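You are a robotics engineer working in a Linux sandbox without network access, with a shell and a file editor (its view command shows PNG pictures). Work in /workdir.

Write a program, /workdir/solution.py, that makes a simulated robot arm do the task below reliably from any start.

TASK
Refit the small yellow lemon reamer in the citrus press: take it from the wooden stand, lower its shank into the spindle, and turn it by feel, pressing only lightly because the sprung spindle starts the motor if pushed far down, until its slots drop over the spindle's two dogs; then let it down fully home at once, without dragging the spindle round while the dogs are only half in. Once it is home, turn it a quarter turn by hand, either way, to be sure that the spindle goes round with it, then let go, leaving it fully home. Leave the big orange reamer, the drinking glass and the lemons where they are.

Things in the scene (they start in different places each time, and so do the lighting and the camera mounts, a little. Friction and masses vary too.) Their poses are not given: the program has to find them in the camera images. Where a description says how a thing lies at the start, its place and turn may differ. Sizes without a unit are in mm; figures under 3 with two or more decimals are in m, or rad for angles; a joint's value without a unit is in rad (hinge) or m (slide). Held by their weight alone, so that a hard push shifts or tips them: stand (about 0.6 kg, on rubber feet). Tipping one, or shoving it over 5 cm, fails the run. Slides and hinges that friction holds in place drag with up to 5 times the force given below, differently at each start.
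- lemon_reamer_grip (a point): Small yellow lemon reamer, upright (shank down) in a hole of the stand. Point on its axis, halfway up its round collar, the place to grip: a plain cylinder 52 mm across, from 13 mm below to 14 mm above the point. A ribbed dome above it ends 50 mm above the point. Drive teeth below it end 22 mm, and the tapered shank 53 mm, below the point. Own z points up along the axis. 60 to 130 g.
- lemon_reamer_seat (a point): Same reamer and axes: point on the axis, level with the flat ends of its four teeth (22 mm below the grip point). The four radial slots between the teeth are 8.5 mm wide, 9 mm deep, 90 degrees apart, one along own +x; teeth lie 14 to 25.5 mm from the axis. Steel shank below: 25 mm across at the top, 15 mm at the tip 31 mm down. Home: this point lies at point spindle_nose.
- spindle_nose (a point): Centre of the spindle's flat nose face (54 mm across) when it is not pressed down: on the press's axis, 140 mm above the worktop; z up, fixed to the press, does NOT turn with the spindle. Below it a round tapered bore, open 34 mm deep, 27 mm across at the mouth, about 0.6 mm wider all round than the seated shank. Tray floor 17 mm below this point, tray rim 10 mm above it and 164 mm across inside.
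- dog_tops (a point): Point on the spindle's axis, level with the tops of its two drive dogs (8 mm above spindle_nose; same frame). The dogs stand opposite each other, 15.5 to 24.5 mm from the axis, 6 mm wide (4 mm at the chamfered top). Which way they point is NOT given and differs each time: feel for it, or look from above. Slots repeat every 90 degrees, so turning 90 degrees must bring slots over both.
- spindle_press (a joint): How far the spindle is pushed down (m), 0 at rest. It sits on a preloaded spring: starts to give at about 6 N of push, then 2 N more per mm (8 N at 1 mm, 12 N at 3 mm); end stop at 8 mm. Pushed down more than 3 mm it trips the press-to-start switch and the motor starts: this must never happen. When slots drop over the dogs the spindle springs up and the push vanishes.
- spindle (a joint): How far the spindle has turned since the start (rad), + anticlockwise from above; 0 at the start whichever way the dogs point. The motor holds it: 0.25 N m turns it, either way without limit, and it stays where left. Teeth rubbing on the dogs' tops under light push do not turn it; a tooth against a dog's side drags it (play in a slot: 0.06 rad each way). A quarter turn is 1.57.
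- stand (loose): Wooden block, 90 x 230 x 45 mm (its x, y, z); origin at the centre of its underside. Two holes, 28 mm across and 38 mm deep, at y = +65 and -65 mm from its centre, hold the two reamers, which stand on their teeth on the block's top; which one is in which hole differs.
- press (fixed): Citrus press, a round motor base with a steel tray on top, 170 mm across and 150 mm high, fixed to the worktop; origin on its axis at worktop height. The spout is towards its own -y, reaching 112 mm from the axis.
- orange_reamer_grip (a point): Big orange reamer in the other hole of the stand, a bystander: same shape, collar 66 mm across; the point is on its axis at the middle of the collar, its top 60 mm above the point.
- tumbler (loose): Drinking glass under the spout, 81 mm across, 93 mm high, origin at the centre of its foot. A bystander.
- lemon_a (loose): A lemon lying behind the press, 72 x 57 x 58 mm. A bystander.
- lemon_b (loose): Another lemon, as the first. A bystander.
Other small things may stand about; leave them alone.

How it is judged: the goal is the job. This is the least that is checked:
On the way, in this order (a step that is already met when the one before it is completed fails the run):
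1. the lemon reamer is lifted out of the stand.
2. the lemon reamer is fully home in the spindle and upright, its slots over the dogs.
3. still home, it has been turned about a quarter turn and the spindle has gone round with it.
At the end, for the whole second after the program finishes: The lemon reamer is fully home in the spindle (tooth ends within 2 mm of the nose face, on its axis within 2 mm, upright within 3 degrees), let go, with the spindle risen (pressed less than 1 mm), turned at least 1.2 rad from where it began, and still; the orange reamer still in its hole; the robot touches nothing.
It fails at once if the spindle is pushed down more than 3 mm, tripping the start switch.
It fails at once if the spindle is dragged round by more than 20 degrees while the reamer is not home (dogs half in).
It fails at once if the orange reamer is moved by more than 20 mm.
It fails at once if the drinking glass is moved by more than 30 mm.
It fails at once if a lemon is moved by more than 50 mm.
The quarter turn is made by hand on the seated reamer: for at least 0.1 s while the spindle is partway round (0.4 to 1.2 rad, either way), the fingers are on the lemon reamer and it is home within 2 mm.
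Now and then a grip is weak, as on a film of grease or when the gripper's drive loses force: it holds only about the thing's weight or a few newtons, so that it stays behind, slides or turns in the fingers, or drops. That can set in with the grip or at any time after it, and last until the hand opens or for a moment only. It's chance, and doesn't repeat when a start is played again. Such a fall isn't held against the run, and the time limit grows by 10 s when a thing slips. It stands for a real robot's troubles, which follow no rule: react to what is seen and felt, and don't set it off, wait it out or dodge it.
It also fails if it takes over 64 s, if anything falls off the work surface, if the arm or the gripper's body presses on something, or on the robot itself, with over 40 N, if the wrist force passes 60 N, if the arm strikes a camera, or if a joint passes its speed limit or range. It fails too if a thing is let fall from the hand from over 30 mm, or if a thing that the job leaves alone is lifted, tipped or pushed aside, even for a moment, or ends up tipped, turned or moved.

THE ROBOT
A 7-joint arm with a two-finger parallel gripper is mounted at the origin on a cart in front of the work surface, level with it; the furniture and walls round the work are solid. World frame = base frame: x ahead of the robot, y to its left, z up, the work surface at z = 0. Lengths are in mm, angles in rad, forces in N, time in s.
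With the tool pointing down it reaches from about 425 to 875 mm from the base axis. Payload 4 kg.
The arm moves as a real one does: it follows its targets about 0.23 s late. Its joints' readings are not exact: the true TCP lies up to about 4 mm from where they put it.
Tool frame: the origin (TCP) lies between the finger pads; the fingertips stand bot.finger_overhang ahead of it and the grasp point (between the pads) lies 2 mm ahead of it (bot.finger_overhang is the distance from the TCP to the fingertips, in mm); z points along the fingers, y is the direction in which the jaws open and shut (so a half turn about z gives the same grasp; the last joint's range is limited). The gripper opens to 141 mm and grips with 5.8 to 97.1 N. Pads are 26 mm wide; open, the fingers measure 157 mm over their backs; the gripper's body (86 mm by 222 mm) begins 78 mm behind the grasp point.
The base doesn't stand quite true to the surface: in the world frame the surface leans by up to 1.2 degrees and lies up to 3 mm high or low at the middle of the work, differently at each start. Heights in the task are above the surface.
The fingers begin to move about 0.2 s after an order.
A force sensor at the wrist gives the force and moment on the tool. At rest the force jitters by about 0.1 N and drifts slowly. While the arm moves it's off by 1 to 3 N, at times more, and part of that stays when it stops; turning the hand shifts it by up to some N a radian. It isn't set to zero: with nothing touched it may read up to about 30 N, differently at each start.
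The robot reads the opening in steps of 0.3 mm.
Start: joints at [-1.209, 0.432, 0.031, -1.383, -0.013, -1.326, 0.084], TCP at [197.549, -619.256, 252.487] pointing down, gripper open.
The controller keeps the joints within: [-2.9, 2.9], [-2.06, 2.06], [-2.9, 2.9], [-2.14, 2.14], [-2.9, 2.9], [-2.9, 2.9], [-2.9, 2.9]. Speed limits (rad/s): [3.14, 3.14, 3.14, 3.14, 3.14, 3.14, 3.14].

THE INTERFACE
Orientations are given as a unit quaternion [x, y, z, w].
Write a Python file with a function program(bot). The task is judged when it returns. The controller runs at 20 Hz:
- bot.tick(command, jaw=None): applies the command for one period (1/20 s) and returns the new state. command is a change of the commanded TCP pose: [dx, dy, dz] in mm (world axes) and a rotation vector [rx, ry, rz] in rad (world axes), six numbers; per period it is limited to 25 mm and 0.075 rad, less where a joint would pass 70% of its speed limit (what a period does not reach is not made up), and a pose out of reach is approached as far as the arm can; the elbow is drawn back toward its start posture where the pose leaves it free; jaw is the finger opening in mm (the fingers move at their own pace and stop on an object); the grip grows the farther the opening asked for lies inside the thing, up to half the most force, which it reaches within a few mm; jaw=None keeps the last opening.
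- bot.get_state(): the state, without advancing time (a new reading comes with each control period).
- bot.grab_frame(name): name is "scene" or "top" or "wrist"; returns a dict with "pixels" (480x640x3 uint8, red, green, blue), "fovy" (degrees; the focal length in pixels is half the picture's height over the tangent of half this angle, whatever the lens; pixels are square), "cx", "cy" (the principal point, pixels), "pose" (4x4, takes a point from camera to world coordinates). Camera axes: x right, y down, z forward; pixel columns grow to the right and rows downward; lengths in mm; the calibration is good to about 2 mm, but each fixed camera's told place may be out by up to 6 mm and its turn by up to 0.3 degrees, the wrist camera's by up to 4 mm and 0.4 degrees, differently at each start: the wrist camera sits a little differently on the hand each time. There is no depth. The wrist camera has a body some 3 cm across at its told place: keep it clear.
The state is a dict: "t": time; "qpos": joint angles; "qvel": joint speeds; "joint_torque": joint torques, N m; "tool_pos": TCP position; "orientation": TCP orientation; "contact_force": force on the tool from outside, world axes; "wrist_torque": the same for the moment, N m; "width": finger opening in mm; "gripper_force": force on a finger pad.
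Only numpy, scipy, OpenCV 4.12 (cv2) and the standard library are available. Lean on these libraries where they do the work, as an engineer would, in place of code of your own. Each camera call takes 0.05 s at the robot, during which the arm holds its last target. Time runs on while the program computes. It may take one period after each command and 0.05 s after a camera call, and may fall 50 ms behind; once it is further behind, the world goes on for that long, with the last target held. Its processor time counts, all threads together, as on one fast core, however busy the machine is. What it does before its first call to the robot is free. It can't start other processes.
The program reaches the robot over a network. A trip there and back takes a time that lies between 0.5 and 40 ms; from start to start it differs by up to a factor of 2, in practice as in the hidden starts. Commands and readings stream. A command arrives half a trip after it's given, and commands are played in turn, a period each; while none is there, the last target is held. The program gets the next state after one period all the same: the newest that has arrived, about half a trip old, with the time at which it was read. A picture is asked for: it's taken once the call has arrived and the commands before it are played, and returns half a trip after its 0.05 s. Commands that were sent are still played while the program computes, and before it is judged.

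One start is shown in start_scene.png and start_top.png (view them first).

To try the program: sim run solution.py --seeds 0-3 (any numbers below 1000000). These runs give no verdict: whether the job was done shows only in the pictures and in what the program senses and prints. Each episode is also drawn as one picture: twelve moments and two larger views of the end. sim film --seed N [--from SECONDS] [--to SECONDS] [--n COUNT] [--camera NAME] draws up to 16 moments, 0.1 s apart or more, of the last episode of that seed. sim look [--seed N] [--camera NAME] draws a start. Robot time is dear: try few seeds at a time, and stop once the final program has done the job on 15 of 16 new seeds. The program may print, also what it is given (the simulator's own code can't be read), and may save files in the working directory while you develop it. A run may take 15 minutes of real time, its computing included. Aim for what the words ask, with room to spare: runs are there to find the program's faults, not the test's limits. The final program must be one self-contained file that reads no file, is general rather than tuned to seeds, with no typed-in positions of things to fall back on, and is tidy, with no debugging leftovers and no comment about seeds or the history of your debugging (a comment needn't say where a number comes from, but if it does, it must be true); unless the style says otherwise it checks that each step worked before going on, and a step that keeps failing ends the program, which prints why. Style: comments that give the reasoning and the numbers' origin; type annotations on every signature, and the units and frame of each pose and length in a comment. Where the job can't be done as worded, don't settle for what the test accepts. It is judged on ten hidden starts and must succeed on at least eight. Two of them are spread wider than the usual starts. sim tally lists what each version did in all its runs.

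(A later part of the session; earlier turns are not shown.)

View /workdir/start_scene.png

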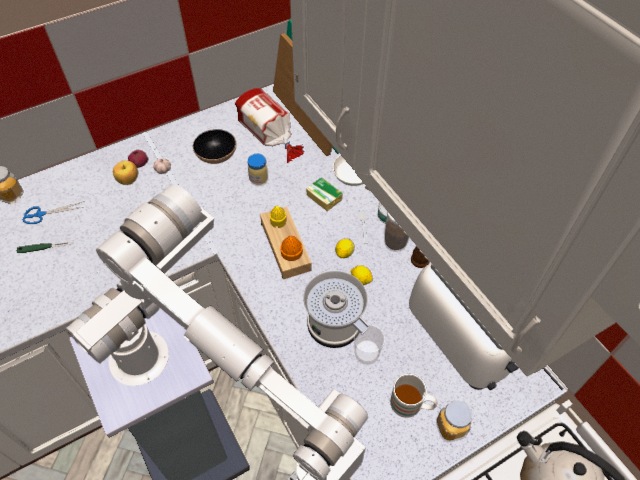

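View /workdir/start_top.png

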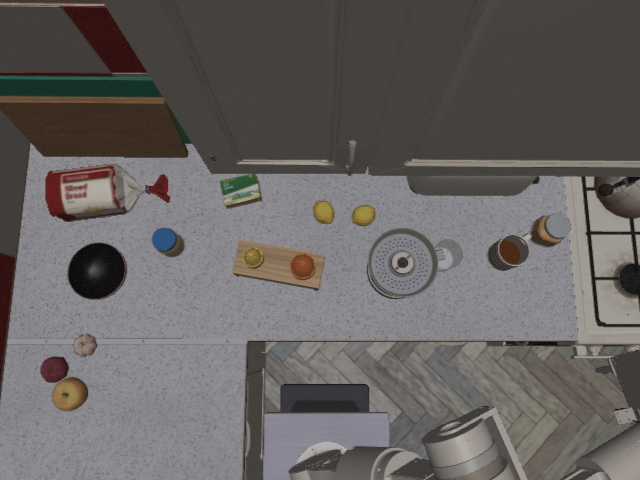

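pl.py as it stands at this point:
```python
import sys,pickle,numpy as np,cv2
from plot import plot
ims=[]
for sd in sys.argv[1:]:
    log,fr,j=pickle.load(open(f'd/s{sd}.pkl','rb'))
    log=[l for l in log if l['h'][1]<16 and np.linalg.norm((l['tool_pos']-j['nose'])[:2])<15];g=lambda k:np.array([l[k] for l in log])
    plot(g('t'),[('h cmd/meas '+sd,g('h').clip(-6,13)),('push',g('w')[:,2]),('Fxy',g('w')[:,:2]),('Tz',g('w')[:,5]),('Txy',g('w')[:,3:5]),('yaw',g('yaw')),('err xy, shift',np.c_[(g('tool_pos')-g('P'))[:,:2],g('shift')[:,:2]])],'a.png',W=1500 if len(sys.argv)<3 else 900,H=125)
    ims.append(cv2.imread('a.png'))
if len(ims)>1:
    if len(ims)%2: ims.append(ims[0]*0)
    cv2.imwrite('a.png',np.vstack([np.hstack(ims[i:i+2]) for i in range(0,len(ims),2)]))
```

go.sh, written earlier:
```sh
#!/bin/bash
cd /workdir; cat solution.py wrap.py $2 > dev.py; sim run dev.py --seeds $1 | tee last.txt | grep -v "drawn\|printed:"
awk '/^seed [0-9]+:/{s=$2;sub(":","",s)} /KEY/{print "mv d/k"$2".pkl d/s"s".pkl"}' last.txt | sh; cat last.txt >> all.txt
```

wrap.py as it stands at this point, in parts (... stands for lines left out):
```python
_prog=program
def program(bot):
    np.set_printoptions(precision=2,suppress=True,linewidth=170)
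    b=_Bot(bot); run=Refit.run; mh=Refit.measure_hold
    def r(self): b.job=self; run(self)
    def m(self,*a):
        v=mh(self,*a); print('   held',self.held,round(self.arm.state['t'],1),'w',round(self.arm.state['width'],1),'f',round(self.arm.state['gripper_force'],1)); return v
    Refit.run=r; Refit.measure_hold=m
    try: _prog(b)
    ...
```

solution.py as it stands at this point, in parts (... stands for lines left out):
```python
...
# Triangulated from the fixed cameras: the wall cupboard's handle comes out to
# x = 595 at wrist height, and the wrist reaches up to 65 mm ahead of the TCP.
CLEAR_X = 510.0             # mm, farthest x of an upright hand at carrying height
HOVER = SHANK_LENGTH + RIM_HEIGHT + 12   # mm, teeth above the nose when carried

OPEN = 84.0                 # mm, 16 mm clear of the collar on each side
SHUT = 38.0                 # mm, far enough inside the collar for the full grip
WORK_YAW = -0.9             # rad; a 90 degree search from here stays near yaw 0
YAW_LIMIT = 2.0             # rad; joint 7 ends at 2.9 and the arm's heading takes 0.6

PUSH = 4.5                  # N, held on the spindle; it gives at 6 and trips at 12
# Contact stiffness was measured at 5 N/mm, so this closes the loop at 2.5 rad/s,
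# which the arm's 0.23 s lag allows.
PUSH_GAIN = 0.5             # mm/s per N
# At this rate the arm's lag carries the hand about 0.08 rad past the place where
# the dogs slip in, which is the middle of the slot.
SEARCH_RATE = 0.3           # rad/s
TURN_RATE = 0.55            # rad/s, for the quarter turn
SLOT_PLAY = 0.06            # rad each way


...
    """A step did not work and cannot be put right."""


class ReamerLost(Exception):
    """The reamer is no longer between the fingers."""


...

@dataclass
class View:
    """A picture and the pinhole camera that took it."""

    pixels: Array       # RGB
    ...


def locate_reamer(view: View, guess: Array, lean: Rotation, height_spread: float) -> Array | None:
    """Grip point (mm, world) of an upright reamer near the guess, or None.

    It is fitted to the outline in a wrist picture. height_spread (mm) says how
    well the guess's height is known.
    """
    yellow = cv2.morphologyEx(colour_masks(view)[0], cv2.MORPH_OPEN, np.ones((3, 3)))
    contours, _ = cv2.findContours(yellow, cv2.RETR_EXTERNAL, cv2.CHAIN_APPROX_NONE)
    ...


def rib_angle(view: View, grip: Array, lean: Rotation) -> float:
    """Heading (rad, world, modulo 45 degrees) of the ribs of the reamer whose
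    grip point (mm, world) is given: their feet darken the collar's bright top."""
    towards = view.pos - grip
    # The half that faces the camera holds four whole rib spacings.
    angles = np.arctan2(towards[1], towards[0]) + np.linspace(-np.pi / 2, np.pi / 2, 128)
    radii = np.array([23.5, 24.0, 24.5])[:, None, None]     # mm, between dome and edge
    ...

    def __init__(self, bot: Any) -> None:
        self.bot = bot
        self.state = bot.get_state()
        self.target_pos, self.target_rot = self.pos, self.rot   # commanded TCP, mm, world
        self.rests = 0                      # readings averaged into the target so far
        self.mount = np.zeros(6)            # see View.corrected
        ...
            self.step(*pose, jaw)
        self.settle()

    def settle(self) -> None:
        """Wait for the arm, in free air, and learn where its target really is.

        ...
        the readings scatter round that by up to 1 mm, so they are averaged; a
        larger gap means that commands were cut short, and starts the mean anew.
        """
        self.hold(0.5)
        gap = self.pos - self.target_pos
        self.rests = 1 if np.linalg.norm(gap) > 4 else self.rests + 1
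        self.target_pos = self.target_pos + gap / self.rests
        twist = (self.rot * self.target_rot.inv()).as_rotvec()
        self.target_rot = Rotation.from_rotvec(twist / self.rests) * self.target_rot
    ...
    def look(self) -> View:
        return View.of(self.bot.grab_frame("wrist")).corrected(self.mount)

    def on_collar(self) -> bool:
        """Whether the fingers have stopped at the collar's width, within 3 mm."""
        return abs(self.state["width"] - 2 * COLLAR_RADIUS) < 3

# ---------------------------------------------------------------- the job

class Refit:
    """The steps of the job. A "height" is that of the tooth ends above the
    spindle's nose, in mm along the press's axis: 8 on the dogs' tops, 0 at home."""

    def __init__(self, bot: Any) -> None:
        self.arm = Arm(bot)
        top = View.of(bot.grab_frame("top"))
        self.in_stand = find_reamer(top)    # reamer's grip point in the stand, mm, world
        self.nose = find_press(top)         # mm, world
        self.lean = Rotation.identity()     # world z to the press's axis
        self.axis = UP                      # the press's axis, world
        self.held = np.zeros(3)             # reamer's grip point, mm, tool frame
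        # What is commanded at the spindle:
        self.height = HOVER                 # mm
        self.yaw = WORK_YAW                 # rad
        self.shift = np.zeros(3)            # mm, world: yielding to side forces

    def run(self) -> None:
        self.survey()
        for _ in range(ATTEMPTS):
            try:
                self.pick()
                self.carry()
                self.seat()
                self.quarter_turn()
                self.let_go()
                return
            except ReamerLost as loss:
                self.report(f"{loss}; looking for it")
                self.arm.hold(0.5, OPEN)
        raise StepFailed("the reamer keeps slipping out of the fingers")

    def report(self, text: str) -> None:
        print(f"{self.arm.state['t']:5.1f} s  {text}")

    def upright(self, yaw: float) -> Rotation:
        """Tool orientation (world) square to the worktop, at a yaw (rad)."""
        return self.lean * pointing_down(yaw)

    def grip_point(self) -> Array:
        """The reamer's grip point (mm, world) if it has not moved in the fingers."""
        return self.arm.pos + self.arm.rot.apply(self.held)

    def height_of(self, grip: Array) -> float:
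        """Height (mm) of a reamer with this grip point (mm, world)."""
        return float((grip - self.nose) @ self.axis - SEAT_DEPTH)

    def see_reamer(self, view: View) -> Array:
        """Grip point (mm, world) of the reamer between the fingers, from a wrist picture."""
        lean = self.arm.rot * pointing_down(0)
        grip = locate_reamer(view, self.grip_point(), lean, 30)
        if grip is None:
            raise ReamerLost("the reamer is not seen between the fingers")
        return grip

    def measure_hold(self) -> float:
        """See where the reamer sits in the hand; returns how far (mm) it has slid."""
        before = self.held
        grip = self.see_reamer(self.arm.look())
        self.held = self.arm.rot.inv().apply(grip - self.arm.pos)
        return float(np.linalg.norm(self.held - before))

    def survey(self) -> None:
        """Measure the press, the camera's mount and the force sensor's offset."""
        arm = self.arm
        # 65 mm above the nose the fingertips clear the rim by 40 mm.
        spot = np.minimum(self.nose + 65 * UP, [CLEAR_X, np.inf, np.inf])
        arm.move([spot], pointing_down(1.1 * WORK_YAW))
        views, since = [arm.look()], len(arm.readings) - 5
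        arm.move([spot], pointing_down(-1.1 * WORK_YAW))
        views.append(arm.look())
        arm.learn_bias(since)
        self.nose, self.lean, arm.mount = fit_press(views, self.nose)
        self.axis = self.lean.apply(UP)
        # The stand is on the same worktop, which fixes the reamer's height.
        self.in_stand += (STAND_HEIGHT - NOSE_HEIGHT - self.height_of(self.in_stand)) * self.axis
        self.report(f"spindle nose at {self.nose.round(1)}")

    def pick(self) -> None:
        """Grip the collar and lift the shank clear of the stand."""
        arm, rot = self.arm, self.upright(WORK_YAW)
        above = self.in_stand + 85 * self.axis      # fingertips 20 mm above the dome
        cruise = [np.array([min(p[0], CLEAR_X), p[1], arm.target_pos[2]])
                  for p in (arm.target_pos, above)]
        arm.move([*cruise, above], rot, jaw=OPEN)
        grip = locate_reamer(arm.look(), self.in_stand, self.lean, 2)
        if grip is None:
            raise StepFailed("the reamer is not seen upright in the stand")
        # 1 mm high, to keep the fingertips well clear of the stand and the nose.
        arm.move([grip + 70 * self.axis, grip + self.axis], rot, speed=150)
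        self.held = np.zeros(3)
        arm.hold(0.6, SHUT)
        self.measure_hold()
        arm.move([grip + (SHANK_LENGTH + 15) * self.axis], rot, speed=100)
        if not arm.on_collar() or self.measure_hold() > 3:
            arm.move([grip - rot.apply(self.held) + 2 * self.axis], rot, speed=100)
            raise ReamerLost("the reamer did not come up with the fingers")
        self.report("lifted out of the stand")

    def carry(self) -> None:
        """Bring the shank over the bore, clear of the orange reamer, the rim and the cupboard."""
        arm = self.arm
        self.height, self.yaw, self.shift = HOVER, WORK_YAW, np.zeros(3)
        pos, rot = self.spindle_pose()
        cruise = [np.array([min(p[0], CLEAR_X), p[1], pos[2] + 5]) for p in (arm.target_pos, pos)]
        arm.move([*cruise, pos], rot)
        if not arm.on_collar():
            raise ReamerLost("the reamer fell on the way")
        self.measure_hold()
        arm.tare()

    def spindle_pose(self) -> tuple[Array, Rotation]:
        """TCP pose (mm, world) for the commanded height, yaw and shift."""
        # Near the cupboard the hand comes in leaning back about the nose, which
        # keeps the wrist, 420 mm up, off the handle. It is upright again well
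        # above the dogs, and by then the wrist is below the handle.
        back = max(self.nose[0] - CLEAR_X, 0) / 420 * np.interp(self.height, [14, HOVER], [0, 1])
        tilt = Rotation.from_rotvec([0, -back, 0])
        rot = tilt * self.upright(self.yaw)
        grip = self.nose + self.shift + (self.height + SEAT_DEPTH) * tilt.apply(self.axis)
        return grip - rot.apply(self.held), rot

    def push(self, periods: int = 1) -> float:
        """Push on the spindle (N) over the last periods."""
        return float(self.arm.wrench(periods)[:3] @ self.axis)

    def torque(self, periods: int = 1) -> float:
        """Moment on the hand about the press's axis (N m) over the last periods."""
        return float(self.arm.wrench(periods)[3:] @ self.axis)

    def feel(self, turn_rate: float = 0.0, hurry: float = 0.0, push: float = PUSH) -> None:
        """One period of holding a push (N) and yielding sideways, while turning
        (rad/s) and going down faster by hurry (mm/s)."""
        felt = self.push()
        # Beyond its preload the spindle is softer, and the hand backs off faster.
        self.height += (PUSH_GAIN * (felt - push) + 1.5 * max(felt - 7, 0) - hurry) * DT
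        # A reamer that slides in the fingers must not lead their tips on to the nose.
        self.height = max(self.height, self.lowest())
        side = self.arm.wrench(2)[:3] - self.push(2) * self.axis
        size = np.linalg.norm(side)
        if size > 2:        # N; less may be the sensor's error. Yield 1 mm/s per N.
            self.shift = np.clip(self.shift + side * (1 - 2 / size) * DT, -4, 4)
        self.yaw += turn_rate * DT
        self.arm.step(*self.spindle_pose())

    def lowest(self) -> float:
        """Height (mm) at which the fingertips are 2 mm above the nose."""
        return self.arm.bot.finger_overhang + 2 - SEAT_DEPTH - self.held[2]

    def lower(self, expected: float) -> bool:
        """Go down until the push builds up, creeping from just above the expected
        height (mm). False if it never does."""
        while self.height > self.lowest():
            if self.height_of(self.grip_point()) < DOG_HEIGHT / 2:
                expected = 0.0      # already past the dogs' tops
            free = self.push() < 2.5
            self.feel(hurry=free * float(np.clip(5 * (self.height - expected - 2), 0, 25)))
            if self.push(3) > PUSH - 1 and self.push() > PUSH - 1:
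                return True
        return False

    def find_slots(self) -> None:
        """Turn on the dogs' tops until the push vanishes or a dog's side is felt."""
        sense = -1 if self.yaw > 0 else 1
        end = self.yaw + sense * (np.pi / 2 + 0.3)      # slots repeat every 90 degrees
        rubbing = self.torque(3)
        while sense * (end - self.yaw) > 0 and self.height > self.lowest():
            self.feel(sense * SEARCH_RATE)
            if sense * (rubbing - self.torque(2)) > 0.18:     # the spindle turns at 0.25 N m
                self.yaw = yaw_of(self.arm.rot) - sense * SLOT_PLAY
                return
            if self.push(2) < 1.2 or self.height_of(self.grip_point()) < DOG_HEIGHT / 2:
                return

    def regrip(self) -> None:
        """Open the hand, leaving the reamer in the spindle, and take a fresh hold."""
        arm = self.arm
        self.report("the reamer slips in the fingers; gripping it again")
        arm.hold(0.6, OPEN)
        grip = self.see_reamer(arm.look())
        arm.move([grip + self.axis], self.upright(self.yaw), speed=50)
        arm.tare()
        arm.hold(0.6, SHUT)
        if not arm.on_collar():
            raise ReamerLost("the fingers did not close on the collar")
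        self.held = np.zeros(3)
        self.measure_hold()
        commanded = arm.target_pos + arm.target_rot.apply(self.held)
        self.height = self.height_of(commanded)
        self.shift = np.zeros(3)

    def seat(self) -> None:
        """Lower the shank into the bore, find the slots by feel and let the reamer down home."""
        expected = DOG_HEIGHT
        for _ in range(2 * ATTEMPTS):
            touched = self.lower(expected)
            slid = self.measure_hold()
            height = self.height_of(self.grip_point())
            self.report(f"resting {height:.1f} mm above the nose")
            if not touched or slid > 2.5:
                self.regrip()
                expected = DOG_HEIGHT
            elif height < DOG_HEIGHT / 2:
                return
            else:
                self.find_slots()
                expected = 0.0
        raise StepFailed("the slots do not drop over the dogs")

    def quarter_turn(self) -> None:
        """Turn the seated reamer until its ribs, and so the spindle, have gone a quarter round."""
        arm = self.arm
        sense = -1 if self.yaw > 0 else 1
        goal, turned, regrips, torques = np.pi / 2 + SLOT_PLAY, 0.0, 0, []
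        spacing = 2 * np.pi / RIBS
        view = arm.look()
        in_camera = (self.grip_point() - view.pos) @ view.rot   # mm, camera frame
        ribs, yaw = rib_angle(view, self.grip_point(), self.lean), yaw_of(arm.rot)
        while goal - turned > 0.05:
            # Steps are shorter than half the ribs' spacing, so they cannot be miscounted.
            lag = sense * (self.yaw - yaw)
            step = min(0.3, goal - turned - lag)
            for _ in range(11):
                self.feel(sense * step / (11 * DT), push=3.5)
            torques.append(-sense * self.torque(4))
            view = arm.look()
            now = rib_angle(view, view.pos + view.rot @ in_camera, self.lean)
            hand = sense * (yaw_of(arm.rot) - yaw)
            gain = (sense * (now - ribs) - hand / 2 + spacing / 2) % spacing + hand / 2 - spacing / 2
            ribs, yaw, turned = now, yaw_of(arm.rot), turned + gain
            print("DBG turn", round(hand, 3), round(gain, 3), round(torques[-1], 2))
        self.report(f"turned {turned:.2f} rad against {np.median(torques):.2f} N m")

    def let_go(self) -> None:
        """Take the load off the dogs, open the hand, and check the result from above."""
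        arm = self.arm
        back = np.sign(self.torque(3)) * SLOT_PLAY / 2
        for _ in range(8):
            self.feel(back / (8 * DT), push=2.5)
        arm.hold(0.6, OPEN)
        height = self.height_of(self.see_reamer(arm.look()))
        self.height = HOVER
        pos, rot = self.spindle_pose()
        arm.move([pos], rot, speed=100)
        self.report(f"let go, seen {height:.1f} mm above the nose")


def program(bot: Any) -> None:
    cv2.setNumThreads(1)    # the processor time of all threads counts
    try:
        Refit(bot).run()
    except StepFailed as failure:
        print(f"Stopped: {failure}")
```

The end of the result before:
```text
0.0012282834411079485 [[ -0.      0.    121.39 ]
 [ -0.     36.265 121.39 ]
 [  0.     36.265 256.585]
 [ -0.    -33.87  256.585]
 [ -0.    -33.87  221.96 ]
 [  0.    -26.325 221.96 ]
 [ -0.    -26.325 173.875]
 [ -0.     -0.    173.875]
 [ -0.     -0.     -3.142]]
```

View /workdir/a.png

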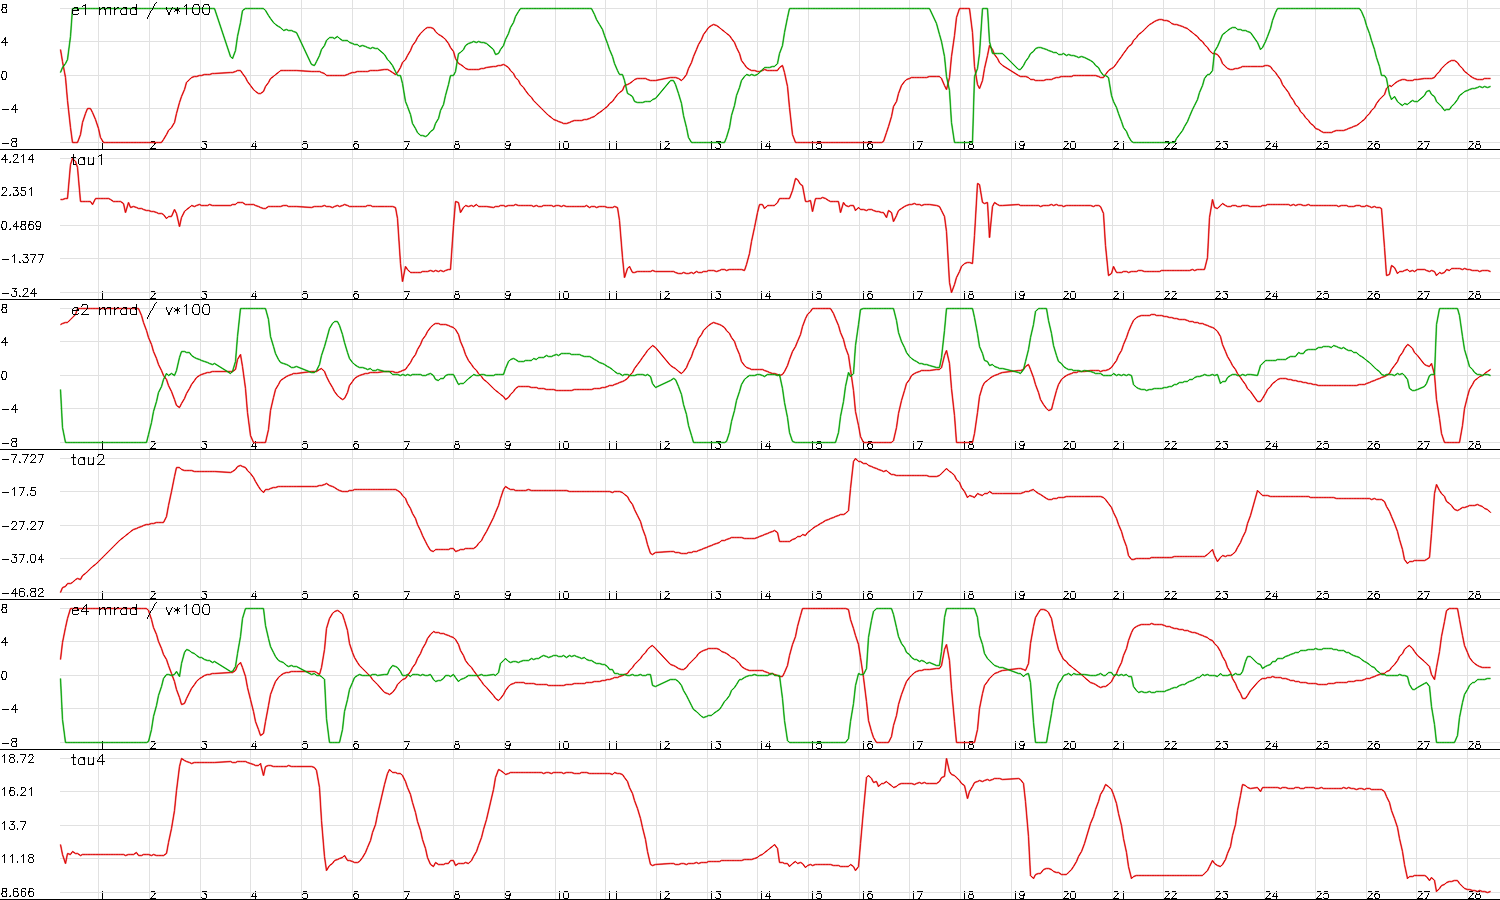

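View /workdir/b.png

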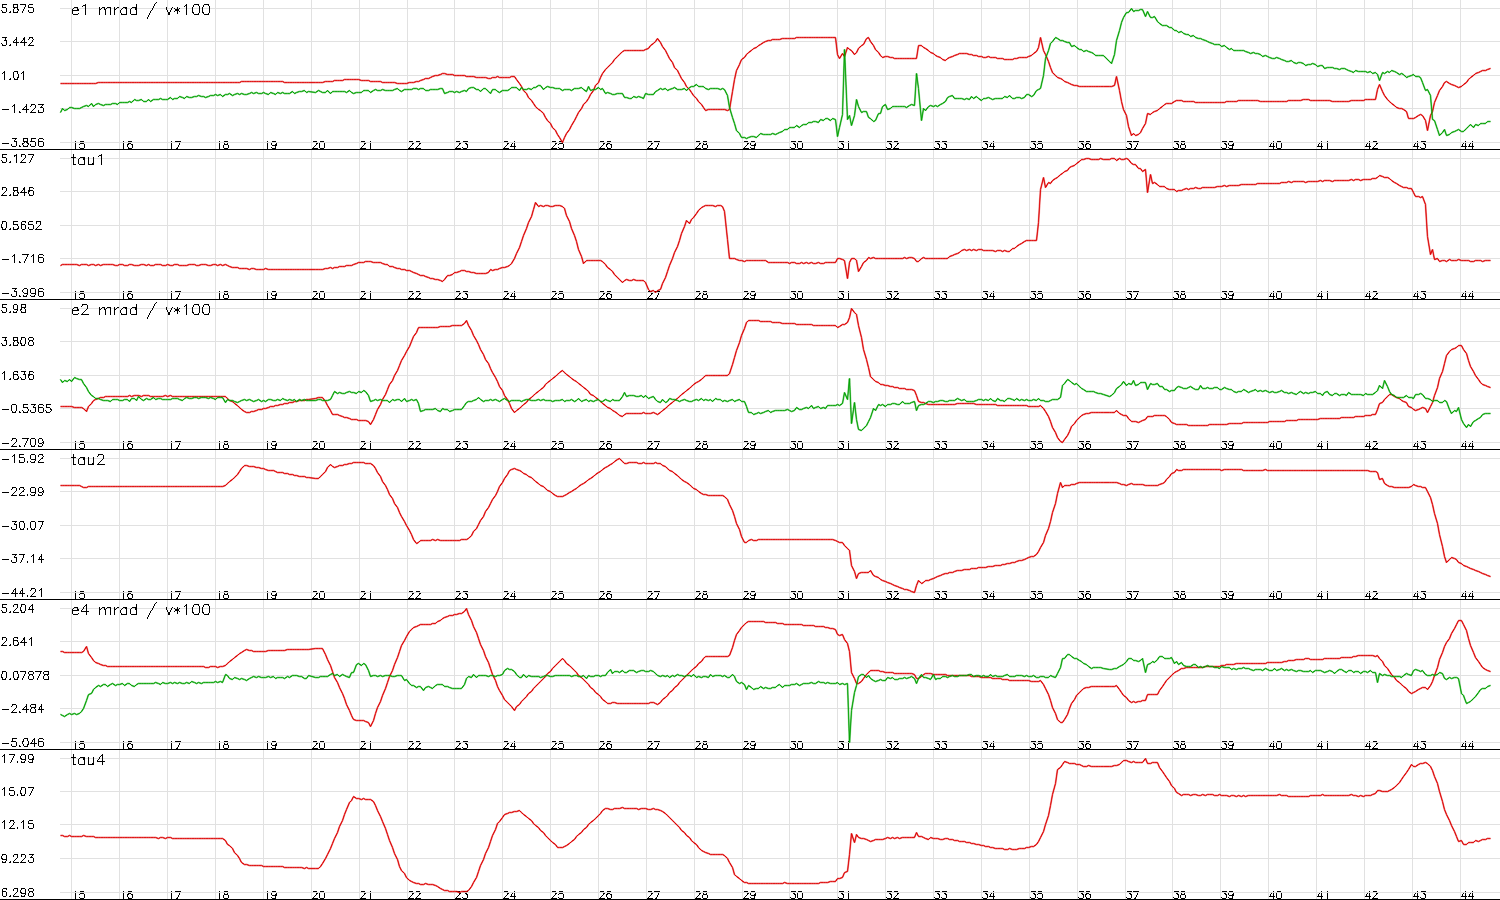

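```bash
cd /workdir; python3 - <<'E'
s=open('solution.py').read()
def rep(a,b):
    global s
    assert s.count(a)==1,a
    s=s.replace(a,b)
rep('''HOVER = SHANK_LENGTH + RIM_HEIGHT + 12   # mm, teeth above the nose when carried
''','''# Teeth above the nose when carried, mm. The shank clears the rim even if the
# reamer slides down most of its collar's length.
HOVER = SHANK_LENGTH + RIM_HEIGHT + 22
''')
rep('''YAW_LIMIT = 2.0             # rad; joint 7 ends at 2.9 and the arm's heading takes 0.6
''','')
rep('''TURN_RATE = 0.55            # rad/s, for the quarter turn
''','''TURN_RATE = 0.35            # rad/s, for the quarter turn
# Joint friction gives the arm about 3 mm of dead band. When the hand starts or
# stops turning, one joint sticks before another and the hand sags or rises, so
# the rate changes slowly enough for the push control to follow, and the target
# is first raised to about the middle of the band.
TURN_ACCEL = 0.35           # rad/s^2
UNSTICK = 1.2               # mm
''')
rep('''class ReamerLost(Exception):
    """The reamer is no longer between the fingers."""''','''class ReamerLost(Exception):
    """The reamer is not where the hand should have it; it must be found and taken again."""''')
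rep('''    """Heading (rad, world, modulo 45 degrees) of the ribs of the reamer whose
    grip point (mm, world) is given: their feet darken the collar's bright top."""
    towards = view.pos - grip
''','''    """Heading of the ribs about the reamer's axis (rad, modulo 45 degrees), from their
    dark feet on the collar's bright top. grip (mm) and lean are in the view's frame."""
    towards = lean.inv().apply(view.pos - grip)
''')
rep('''    """Grip point (mm, world) of an upright reamer near the guess, or None.

    It is fitted to the outline in a wrist picture. height_spread (mm) says how
    well the guess's height is known.
''','''    """Grip point (mm, view's frame) of the reamer near the guess, or None.

    It is fitted to the outline in a wrist picture. lean takes z to the reamer's
    axis; height_spread (mm) says how well the guess's z is known.
''')
rep('''    """A picture and the pinhole camera that took it."""''','''    """A picture and the pinhole camera that took it. Its frame, called the world
    below, is the tool frame in a view from Arm.look_in_hand."""''')
rep('''        self.hold(0.5)
        gap = self.pos - self.target_pos
        self.rests = 1 if np.linalg.norm(gap) > 4 else self.rests + 1
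''','''        self.hold(0.25)
        for _ in range(10):
            before = self.pos
            self.hold(0.15)
            if np.linalg.norm(self.pos - before) < 0.4:     # mm
                break
        gap = self.pos - self.target_pos
        self.rests = 1 if np.linalg.norm(gap) > 6 else self.rests + 1
''')
rep('''        self.state = bot.get_state()
''','''        view = View.of(bot.grab_frame("wrist"))
        self.state = bot.get_state()
        # The wrist camera's told pose in the tool frame (mm), taken at rest.
        self.eye_pos = self.rot.inv().apply(view.pos - self.pos)
        self.eye_rot = self.rot.inv().as_matrix() @ view.rot
''')
rep('''    def settle(self)''','''    def reach(self, pos: Array, rot: Rotation) -> bool:
        """Move slowly to a pose (mm, world) close to things. If something pushes
        back with 10 N, well above the sensor's error, back off and return False."""
        self.tare()
        for pose in self.path([pos], rot, 90):
            self.step(*pose)
            if self.wrench()[2] > 10:
                self.step(self.target_pos + 20 * UP, self.target_rot)   # undo the target's lead
                self.settle()
                return False
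        self.settle()
        return True

    def settle(self)''')
rep('''    def on_collar(self)''','''    def look_in_hand(self) -> View:
        """A wrist view in the tool frame, which holds even while the arm moves."""
        view = View.of(self.bot.grab_frame("wrist"))
        return replace(view, pos=self.eye_pos, rot=self.eye_rot).corrected(self.mount)

    def on_collar(self)''')
i=s.index('class Refit:');j=s.index('def program(')
s=s[:i]+'''class Refit:
    """The steps of the job. A "height" is that of the tooth ends above the
    spindle's nose, in mm along the press's axis: 8 on the dogs' tops, 0 at home."""

    def __init__(self, bot: Any) -> None:
        top = View.of(bot.grab_frame("top"))
        self.in_stand = find_reamer(top)    # reamer's grip point in the stand, mm, world
        self.nose = find_press(top)         # mm, world
        self.arm = Arm(bot)
        self.lean = Rotation.identity()     # world z to the press's axis
        self.axis = UP                      # the press's axis, world
        self.held = np.zeros(3)             # reamer's grip point, mm, tool frame
        self.first_held = np.zeros(3)       # the same, just after the fingers closed
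        self.turned = 0.0                   # rad, seated reamer's turn so far, + anticlockwise
        # What is commanded at the spindle:
        self.height = HOVER                 # mm
        self.yaw = WORK_YAW                 # rad
        self.shift = np.zeros(3)            # mm, world: yielding to side forces

    def run(self) -> None:
        self.survey()
        in_spindle = False
        for _ in range(ATTEMPTS):
            try:
                if in_spindle:
                    self.regrip()
                else:
                    self.pick()
                    self.carry()
                self.seat()
                self.quarter_turn()
                self.let_go()
                return
            except ReamerLost as loss:
                self.report(f"{loss}; looking for it")
                self.arm.hold(0.6, OPEN)
                in_spindle = self.see_in_spindle() is not None
        raise StepFailed("the reamer keeps slipping out of the fingers")

    def report(self, text: str) -> None:
        print(f"{self.arm.state['t']:5.1f} s  {text}")

    # Where things are

    def upright(self, yaw: float) -> Rotation:
        """Tool orientation (world) square to the worktop, at a yaw (rad)."""
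        return self.lean * pointing_down(yaw)

    def height_of(self, grip: Array) -> float:
        """Height (mm) of a reamer with this grip point (mm, world)."""
        return float((grip - self.nose) @ self.axis - SEAT_DEPTH)

    def actual_height(self) -> float:
        """Height (mm) of the held reamer, by the arm's reading."""
        return self.height_of(self.arm.pos + self.arm.rot.apply(self.held))

    def lowest(self) -> float:
        """Height (mm) at which the fingertips are 1 mm above the nose."""
        return self.arm.bot.finger_overhang + 1 - SEAT_DEPTH - self.held[2]

    def spindle_pose(self) -> tuple[Array, Rotation]:
        """TCP pose (mm, world) for the commanded height, yaw and shift."""
        # Near the cupboard the hand comes in leaning back about the nose, which
        # keeps the wrist, 430 mm up, off the handle. It is upright again well
        # above the dogs, and by then the wrist is below the handle.
        back = max(self.nose[0] - CLEAR_X, 0) / 430 * np.interp(self.height, [14, HOVER], [0, 1])
        tilt = Rotation.from_rotvec([0, -back, 0])
        rot = tilt * self.upright(self.yaw)
        grip = self.nose + self.shift + (self.height + SEAT_DEPTH) * tilt.apply(self.axis)
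        return grip - rot.apply(self.held), rot

    def see_in_spindle(self) -> Array | None:
        """Grip point (mm, world) of the reamer if it is seen standing in the spindle."""
        grip = locate_reamer(self.arm.look(), self.nose + SEAT_DEPTH * self.axis, self.lean, 30)
        if grip is None or abs(self.height_of(grip)) > 2 * DOG_HEIGHT:
            return None
        # The bore's mouth leaves the shank's tip 6 mm of room all round.
        return grip if np.linalg.norm(np.cross(grip - self.nose, self.axis)) < 6 else None

    def see_in_hand(self) -> tuple[Array, float]:
        """The held reamer's grip point (mm, tool frame) and rib heading in the hand (rad)."""
        view, lean = self.arm.look_in_hand(), pointing_down(0)
        grip = locate_reamer(view, self.held, lean, 30)
        if grip is None or not self.arm.on_collar():
            raise ReamerLost("the reamer is not in the fingers")
        return grip, rib_angle(view, grip, lean)

    def follow_hold(self) -> float:
        """Follow the reamer if it has slid in the fingers; returns its rib heading (rad)."""
        grip, ribs = self.see_in_hand()
        if np.linalg.norm(grip - self.held) > 1.5:      # mm; less is the fit's scatter
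            self.height -= grip[2] - self.held[2]       # so that the hand stays where it is
            self.held = grip
        return ribs

    def has_slid(self) -> bool:
        """Whether the reamer has moved over 2.5 mm in the fingers since they closed."""
        return bool(np.linalg.norm(self.held - self.first_held) > 2.5)

    # Fetching the reamer

    def survey(self) -> None:
        """Measure the press, the camera's mount and the force sensor's offset."""
        arm = self.arm
        # 65 mm above the nose the fingertips clear the rim by 40 mm.
        spot = np.minimum(self.nose + 65 * UP, [CLEAR_X, np.inf, np.inf])
        arm.move([spot], pointing_down(-1))
        views, since = [arm.look()], len(arm.readings) - 5
        arm.move([spot], pointing_down(1))
        views.append(arm.look())
        arm.learn_bias(since)
        self.nose, self.lean, arm.mount = fit_press(views, self.nose)
        self.axis = self.lean.apply(UP)
        # The stand is on the same worktop, which fixes the reamer's height.
        self.in_stand += (STAND_HEIGHT - NOSE_HEIGHT - self.height_of(self.in_stand)) * self.axis
        self.report(f"spindle nose found at {self.nose.round(1)} mm")

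    def cruise(self, pos: Array, rot: Rotation, jaw: float | None = None) -> None:
        """Go to a TCP pose (mm, world) at carrying height, keeping back from the cupboard."""
        level = self.nose[2] + HOVER + SEAT_DEPTH
        corners = [np.array([min(p[0], CLEAR_X), p[1], level]) for p in (self.arm.target_pos, pos)]
        self.arm.move([*corners, pos], rot, jaw=jaw)

    def take(self, grip: Array, rot: Rotation) -> None:
        """Bring the open hand round a grip point (mm, world) and close it on the collar."""
        # 1 mm high, which leaves the fingertips 9 mm above the stand or the nose.
        if not self.arm.reach(grip + self.axis, rot):
            raise ReamerLost("the fingers met something on the way to the collar")
        self.arm.tare()
        self.arm.hold(0.6, SHUT)
        self.held = np.zeros(3)
        self.held = self.first_held = self.see_in_hand()[0]

    def pick(self) -> None:
        """Grip the collar and lift the shank clear of the stand."""
        arm, rot = self.arm, self.upright(WORK_YAW)
        above = self.in_stand + 85 * self.axis      # fingertips 20 mm above the dome
        if np.linalg.norm((above - arm.pos)[:2]) < COLLAR_RADIUS:
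            arm.move([above], rot)
        else:
            self.cruise(above, rot, OPEN)
        grip = locate_reamer(arm.look(), self.in_stand, self.lean, 2)
        if grip is None:
            raise StepFailed("the reamer is not seen upright in the stand or the spindle")
        self.take(grip, rot)
        arm.move([grip + (SHANK_LENGTH + 10) * self.axis], rot, speed=100)
        self.follow_hold()
        if self.has_slid() or arm.state["gripper_force"] < WEAK_GRIP:
            arm.reach(grip - rot.apply(self.held) + 2 * self.axis, rot)
            raise ReamerLost("the grip is weak, so the reamer was put back")
        self.report("lifted out of the stand")

    def carry(self) -> None:
        """Bring the shank over the bore."""
        self.height, self.yaw, self.shift = HOVER, WORK_YAW, np.zeros(3)
        self.cruise(*self.spindle_pose())
        self.arm.tare()
        self.follow_hold()

    def regrip(self) -> None:
        """Open the hand, leaving the reamer in the spindle, and take a fresh hold."""
        arm = self.arm
        self.report("taking a fresh hold of the reamer in the spindle")
        arm.hold(0.6, OPEN)
        grip = self.see_in_spindle()
        if grip is None:
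            raise ReamerLost("the reamer did not stay in the spindle")
        self.take(grip, self.upright(self.yaw))
        self.height = self.height_of(arm.target_pos + arm.target_rot.apply(self.held))
        self.shift = np.zeros(3)

    # Working by feel

    def push(self, periods: int = 1) -> float:
        """Push on the spindle (N) over the last periods."""
        return float(self.arm.wrench(periods)[:3] @ self.axis)

    def torque(self, periods: int = 1) -> float:
        """Moment on the hand about the press's axis (N m) over the last periods."""
        return float(self.arm.wrench(periods)[3:] @ self.axis)

    def feel(self, push: float, turn_rate: float = 0.0, hurry: float = 0.0) -> None:
        """One period of holding a push (N) and yielding sideways, while turning
        (rad/s) and going down faster by hurry (mm/s)."""
        felt = self.push()
        # Pressing the spindle in, or pulling on the dogs, is corrected much faster.
        excess = felt - np.clip(felt, -1, PRELOAD)
        self.height += (PUSH_GAIN * (felt - push + 3 * excess) - hurry) * DT
        if felt > PRELOAD + 1:
            self.height = max(self.height, self.actual_height())    # drop the target's lead
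        # A reamer that slides in the fingers must not lead their tips on to the nose.
        self.height = max(self.height, self.lowest())
        side = self.arm.wrench(2)[:3] - self.push(2) * self.axis
        size = np.linalg.norm(side)
        if size > 2:        # N; less may be the sensor's error. Yield 1 mm/s per N, up to 5 mm.
            self.shift = np.clip(self.shift + side * (1 - 2 / size) * DT, -5, 5)
        self.yaw += turn_rate * DT
        self.arm.step(*self.spindle_pose())

    def lower(self, tops: float, doubt: float) -> bool:
        """Go down until the push builds up; False if it never does.

        tops is the height of the dogs' tops, known to within doubt (mm). The
        hand creeps where it may meet them, and again where it may meet the nose.
        """
        for period in range(round(12 / DT)):
            if period % 8 == 7:
                self.follow_hold()
            passed = self.actual_height() < tops - 2 * doubt
            room = self.height - (tops - DOG_HEIGHT * passed + doubt)
            self.feel(PUSH, hurry=np.clip(4 * room, 0, 25) * (self.push() < PUSH / 2))
            if min(self.push(), self.push(3)) > PUSH - 1:
                return True
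            if self.height <= self.lowest():
                break
        return False

    def find_slots(self, tops: float) -> None:
        """Turn on the dogs' tops, at that height (mm), until the dogs slip into the slots."""
        sense = -1 if self.yaw > 0 else 1
        start, rate, rubbing = self.yaw, 0.0, self.torque(3)
        self.height += UNSTICK / 2      # only half, as the push must not be lost
        while abs(self.yaw - start) < np.pi / 2 + 0.3:      # slots repeat every 90 degrees
            rate = min(rate + TURN_ACCEL * DT, SEARCH_RATE)
            self.feel(PUSH, sense * rate)
            if sense * (rubbing - self.torque(2)) > 0.18:   # N m; the spindle turns from 0.25
                self.yaw = yaw_of(self.arm.rot) - sense * SLOT_PLAY     # off the dog's side
                return
            if self.push(2) < PUSH / 4 or self.actual_height() < tops - 3:
                return
            rubbing += 0.05 * (self.torque() - rubbing)     # follows slow changes only

    def seat(self) -> None:
        """Lower the shank into the bore, find the slots by feel and let the reamer down home."""
        tops, doubt = DOG_HEIGHT, 2.0       # mm, as good as the camera until they are felt
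        for _ in range(3 * ATTEMPTS):
            touched = self.lower(tops, doubt)
            self.follow_hold()
            height = self.actual_height()
            if not touched or self.has_slid():
                self.regrip()
                tops, doubt = DOG_HEIGHT, 2.0
            elif height < tops - 0.6 * DOG_HEIGHT:
                self.report(f"home (height {height:.1f} mm)")
                return
            else:
                self.report(f"on the dogs' tops (height {height:.1f} mm); feeling for the slots")
                tops, doubt = height, 0.8
                self.find_slots(tops)
        raise StepFailed("the slots do not drop over the dogs")

    def twist(self, angle: float) -> tuple[float, float]:
        """Turn the seated reamer by an angle (rad), stopping early if it slips in the
        fingers. Returns that slip (rad) and the torque that resisted (N m)."""
        sense, spacing = np.sign(angle), 2 * np.pi / RIBS
        start, ribs = self.yaw, self.follow_hold()
        rate, slip, left, torques = 0.0, 0.0, abs(angle), []
        self.height += UNSTICK
        while left > 0.02 and abs(slip) < 0.15 and not self.has_slid():
            # A look every 0.6 s: the ribs cannot move half their spacing unseen.
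            for _ in range(12):
                rate = min(rate + TURN_ACCEL * DT, TURN_RATE, np.sqrt(2 * TURN_ACCEL * max(left, 0)))
                self.feel(PUSH - 1, sense * rate)
                left -= rate * DT
                torques.append(-sense * self.torque())
            ribs, before = self.follow_hold(), ribs
            slip += (before - ribs + spacing / 2) % spacing - spacing / 2
            left = sense * (angle - (self.yaw - start - slip))
        self.turned += self.yaw - start - slip
        return slip, float(np.percentile(torques, 70))

    def quarter_turn(self) -> None:
        """Turn the seated reamer a quarter round, and feel that the spindle comes along."""
        sense = np.sign(self.turned) if abs(self.turned) > 0.1 else (-1 if self.yaw > 0 else 1)
        goal = sense * (np.pi / 2 + SLOT_PLAY)
        for _ in range(2 * ATTEMPTS):
            slip, torque = self.twist(goal - self.turned)
            if abs(goal - self.turned) < 0.1:
                if torque < 0.125:      # N m, half of the least that turns the spindle
                    raise StepFailed("the spindle does not go round with the reamer")
                self.report(f"turned {self.turned:.2f} rad against {torque:.2f} N m")
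                return
            self.yaw -= slip        # win back the last joint's travel
            self.regrip()
            self.seat()
        raise StepFailed("the reamer keeps turning in the fingers")

    def let_go(self) -> None:
        """Take the load off the dogs, open the hand, see that the reamer stays home, and leave."""
        back = np.sign(self.torque(3)) * SLOT_PLAY / 2
        for _ in range(12):
            self.feel(PUSH / 2, back / (12 * DT))
        self.arm.hold(0.6, OPEN)
        grip = self.see_in_spindle()
        if grip is None or self.height_of(grip) > 3:    # mm: 2 allowed, 1 for the camera
            raise ReamerLost("the reamer did not stay home")
        self.height = HOVER
        pos, rot = self.spindle_pose()
        self.arm.move([pos], rot, speed=100)
        self.report(f"done: let go, and seen home (height {self.height_of(grip):.1f} mm)")


'''+s[j:]
rep('''PUSH = 4.5                  # N, held on the spindle; it gives at 6 and trips at 12
''','''WEAK_GRIP = 24.0            # N, half the pad force of a sound grip

PRELOAD = 6.0               # N at which the spindle starts to give; it trips at 12
PUSH = 4.5                  # N, held on the spindle while feeling
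''')
rep('''stays near yaw 0

WEAK''','''stays near yaw 0
WEAK''')
open('solution.py','w').write(s)
w=open('wrap.py').read()
w=w.replace('Refit.measure_hold','Refit.see_in_hand').replace("print('   held',self.held,round(self.arm.state['t'],1),'w',round(self.arm.state['width'],1),'f',round(self.arm.state['gripper_force'],1))","H.append(np.r_[v[0],v[1],self.arm.state['gripper_force']])").replace("b=_Bot(bot);","b=_Bot(bot); H=[];").replace("        if near:","        if H: print('HELD first',H[0],'min',np.min(H,0),'max',np.max(H,0))\n        if near:")
open('wrap.py','w').write(w)
E
./go.sh 6-9; python3 pl.py 6 7 8 9
```

View /workdir/a.png

```text
seed 6: ran (47.33 s)
  peaks (forces smoothed over 0.04 s; joint_speed as a share of its limit): {'wrist_N': 7.23, 'joint_speed': 0.52}
      6.9 s  spindle nose found at [ 517.9 -201.9  141.2] mm
     15.8 s  the grip is weak, so the reamer was put back; looking for it
     22.3 s  lifted out of the stand
     29.4 s  on the dogs' tops (height 7.1 mm); feeling for the slots
     36.7 s  home (height -0.9 mm)
     42.9 s  turned -1.63 rad against 0.41 N m
     46.0 s  done: let go, and seen home (height -0.9 mm)
    KEY 348852 lean [0.25 0.98 0.  ] mount [-2.82  1.19  1.14] belief err [-0.08  0.1   0.01] stand [508.9  181.39  70.01]
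    HELD first [ 0.23  0.16  0.72 -0.21 48.55] min [ 0.23  0.02 -0.71 -0.21  7.4 ] max [ 1.14  0.19  6.99 -0.2  48.55]
    MAX push 8.1 side 5.4 tz 0.43
seed 7: ran (56.08 s)
  peaks (forces smoothed over 0.04 s; joint_speed as a share of its limit): {'wrist_N': 7.78, 'joint_speed': 0.51}
      6.2 s  spindle nose found at [ 499.  -154.6  137.6] mm
     16.0 s  the grip is weak, so the reamer was put back; looking for it
     24.0 s  the grip is weak, so the reamer was put back; looking for it
     30.3 s  lifted out of the stand
     38.6 s  on the dogs' tops (height 7.0 mm); feeling for the slots
     40.6 s  on the dogs' tops (height 7.0 mm); feeling for the slots
     45.3 s  home (height -0.9 mm)
     51.6 s  turned 1.63 rad against 0.61 N m
     54.7 s  done: let go, and seen home (height -1.0 mm)
    KEY 190375 lean [ 0.99 -0.34  0.  ] mount [-0.26  2.11 -1.22] belief err [-0.25 -0.1  -0.2 ] stand [457.11 184.21  70.12]
    HELD first [-0.13 -0.03  1.35 -0.29 48.55] min [-0.35 -0.17  0.79 -0.3  48.55] max [ 0.91  0.01  7.31 -0.29 48.55]
    MAX push 7.4 side 7.2 tz 0.64
seed 8: ran (48.36 s)
  peaks (forces smoothed over 0.04 s; joint_speed as a share of its limit): {'wrist_N': 6.71, 'joint_speed': 0.52}
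      6.2 s  spindle nose found at [455.4 -53.2 139. ] mm
     14.7 s  lifted out of the stand
     23.3 s  on the dogs' tops (height 6.9 mm); feeling for the slots
     26.4 s  on the dogs' tops (height 6.8 mm); feeling for the slots
     29.3 s  on the dogs' tops (height 6.8 mm); feeling for the slots
     32.9 s  on the dogs' tops (height 5.7 mm); feeling for the slots
     37.0 s  home (height -1.1 mm)
     43.3 s  turned -1.62 rad against 0.84 N m
     47.0 s  done: let go, and seen home (height -0.4 mm)
    KEY 167730 lean [-0.05  0.56  0.  ] mount [ 0.58  0.92 -0.48] belief err [-0.15 -0.27 -0.17] stand [420.89 264.73  66.07]
    HELD first [ 0.45  0.13 -0.35 -0.17 48.55] min [-0.18 -0.03 -0.69 -0.17 48.55] max [ 0.72  0.16  0.41 -0.16 48.55]
    MAX push 7.6 side 4.4 tz 0.85
seed 9: ran (39.67 s)
  peaks (forces smoothed over 0.04 s; joint_speed as a share of its limit): {'wrist_N': 6.15, 'joint_speed': 0.54}
      8.1 s  spindle nose found at [533.1 -62.8 139. ] mm
     15.7 s  lifted out of the stand
     23.6 s  on the dogs' tops (height 6.8 mm); feeling for the slots
     24.8 s  on the dogs' tops (height 6.8 mm); feeling for the slots
     29.0 s  home (height -1.1 mm)
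     35.3 s  turned 1.63 rad against 0.51 N m
     38.3 s  done: let go, and seen home (height -0.9 mm)
    KEY 226612 lean [-0.36  0.94  0.  ] mount [-2.7   1.11 -0.43] belief err [ 0.17 -0.16 -0.09] stand [447.02 328.05  64.93]
    HELD first [ 0.46  0.1  -0.62 -0.2  48.55] min [-0.    0.03 -0.89 -0.2  48.55] max [ 0.68  0.15 -0.25 -0.19 48.55]
    MAX push 7.4 side 4.1 tz 0.53
4 run
```

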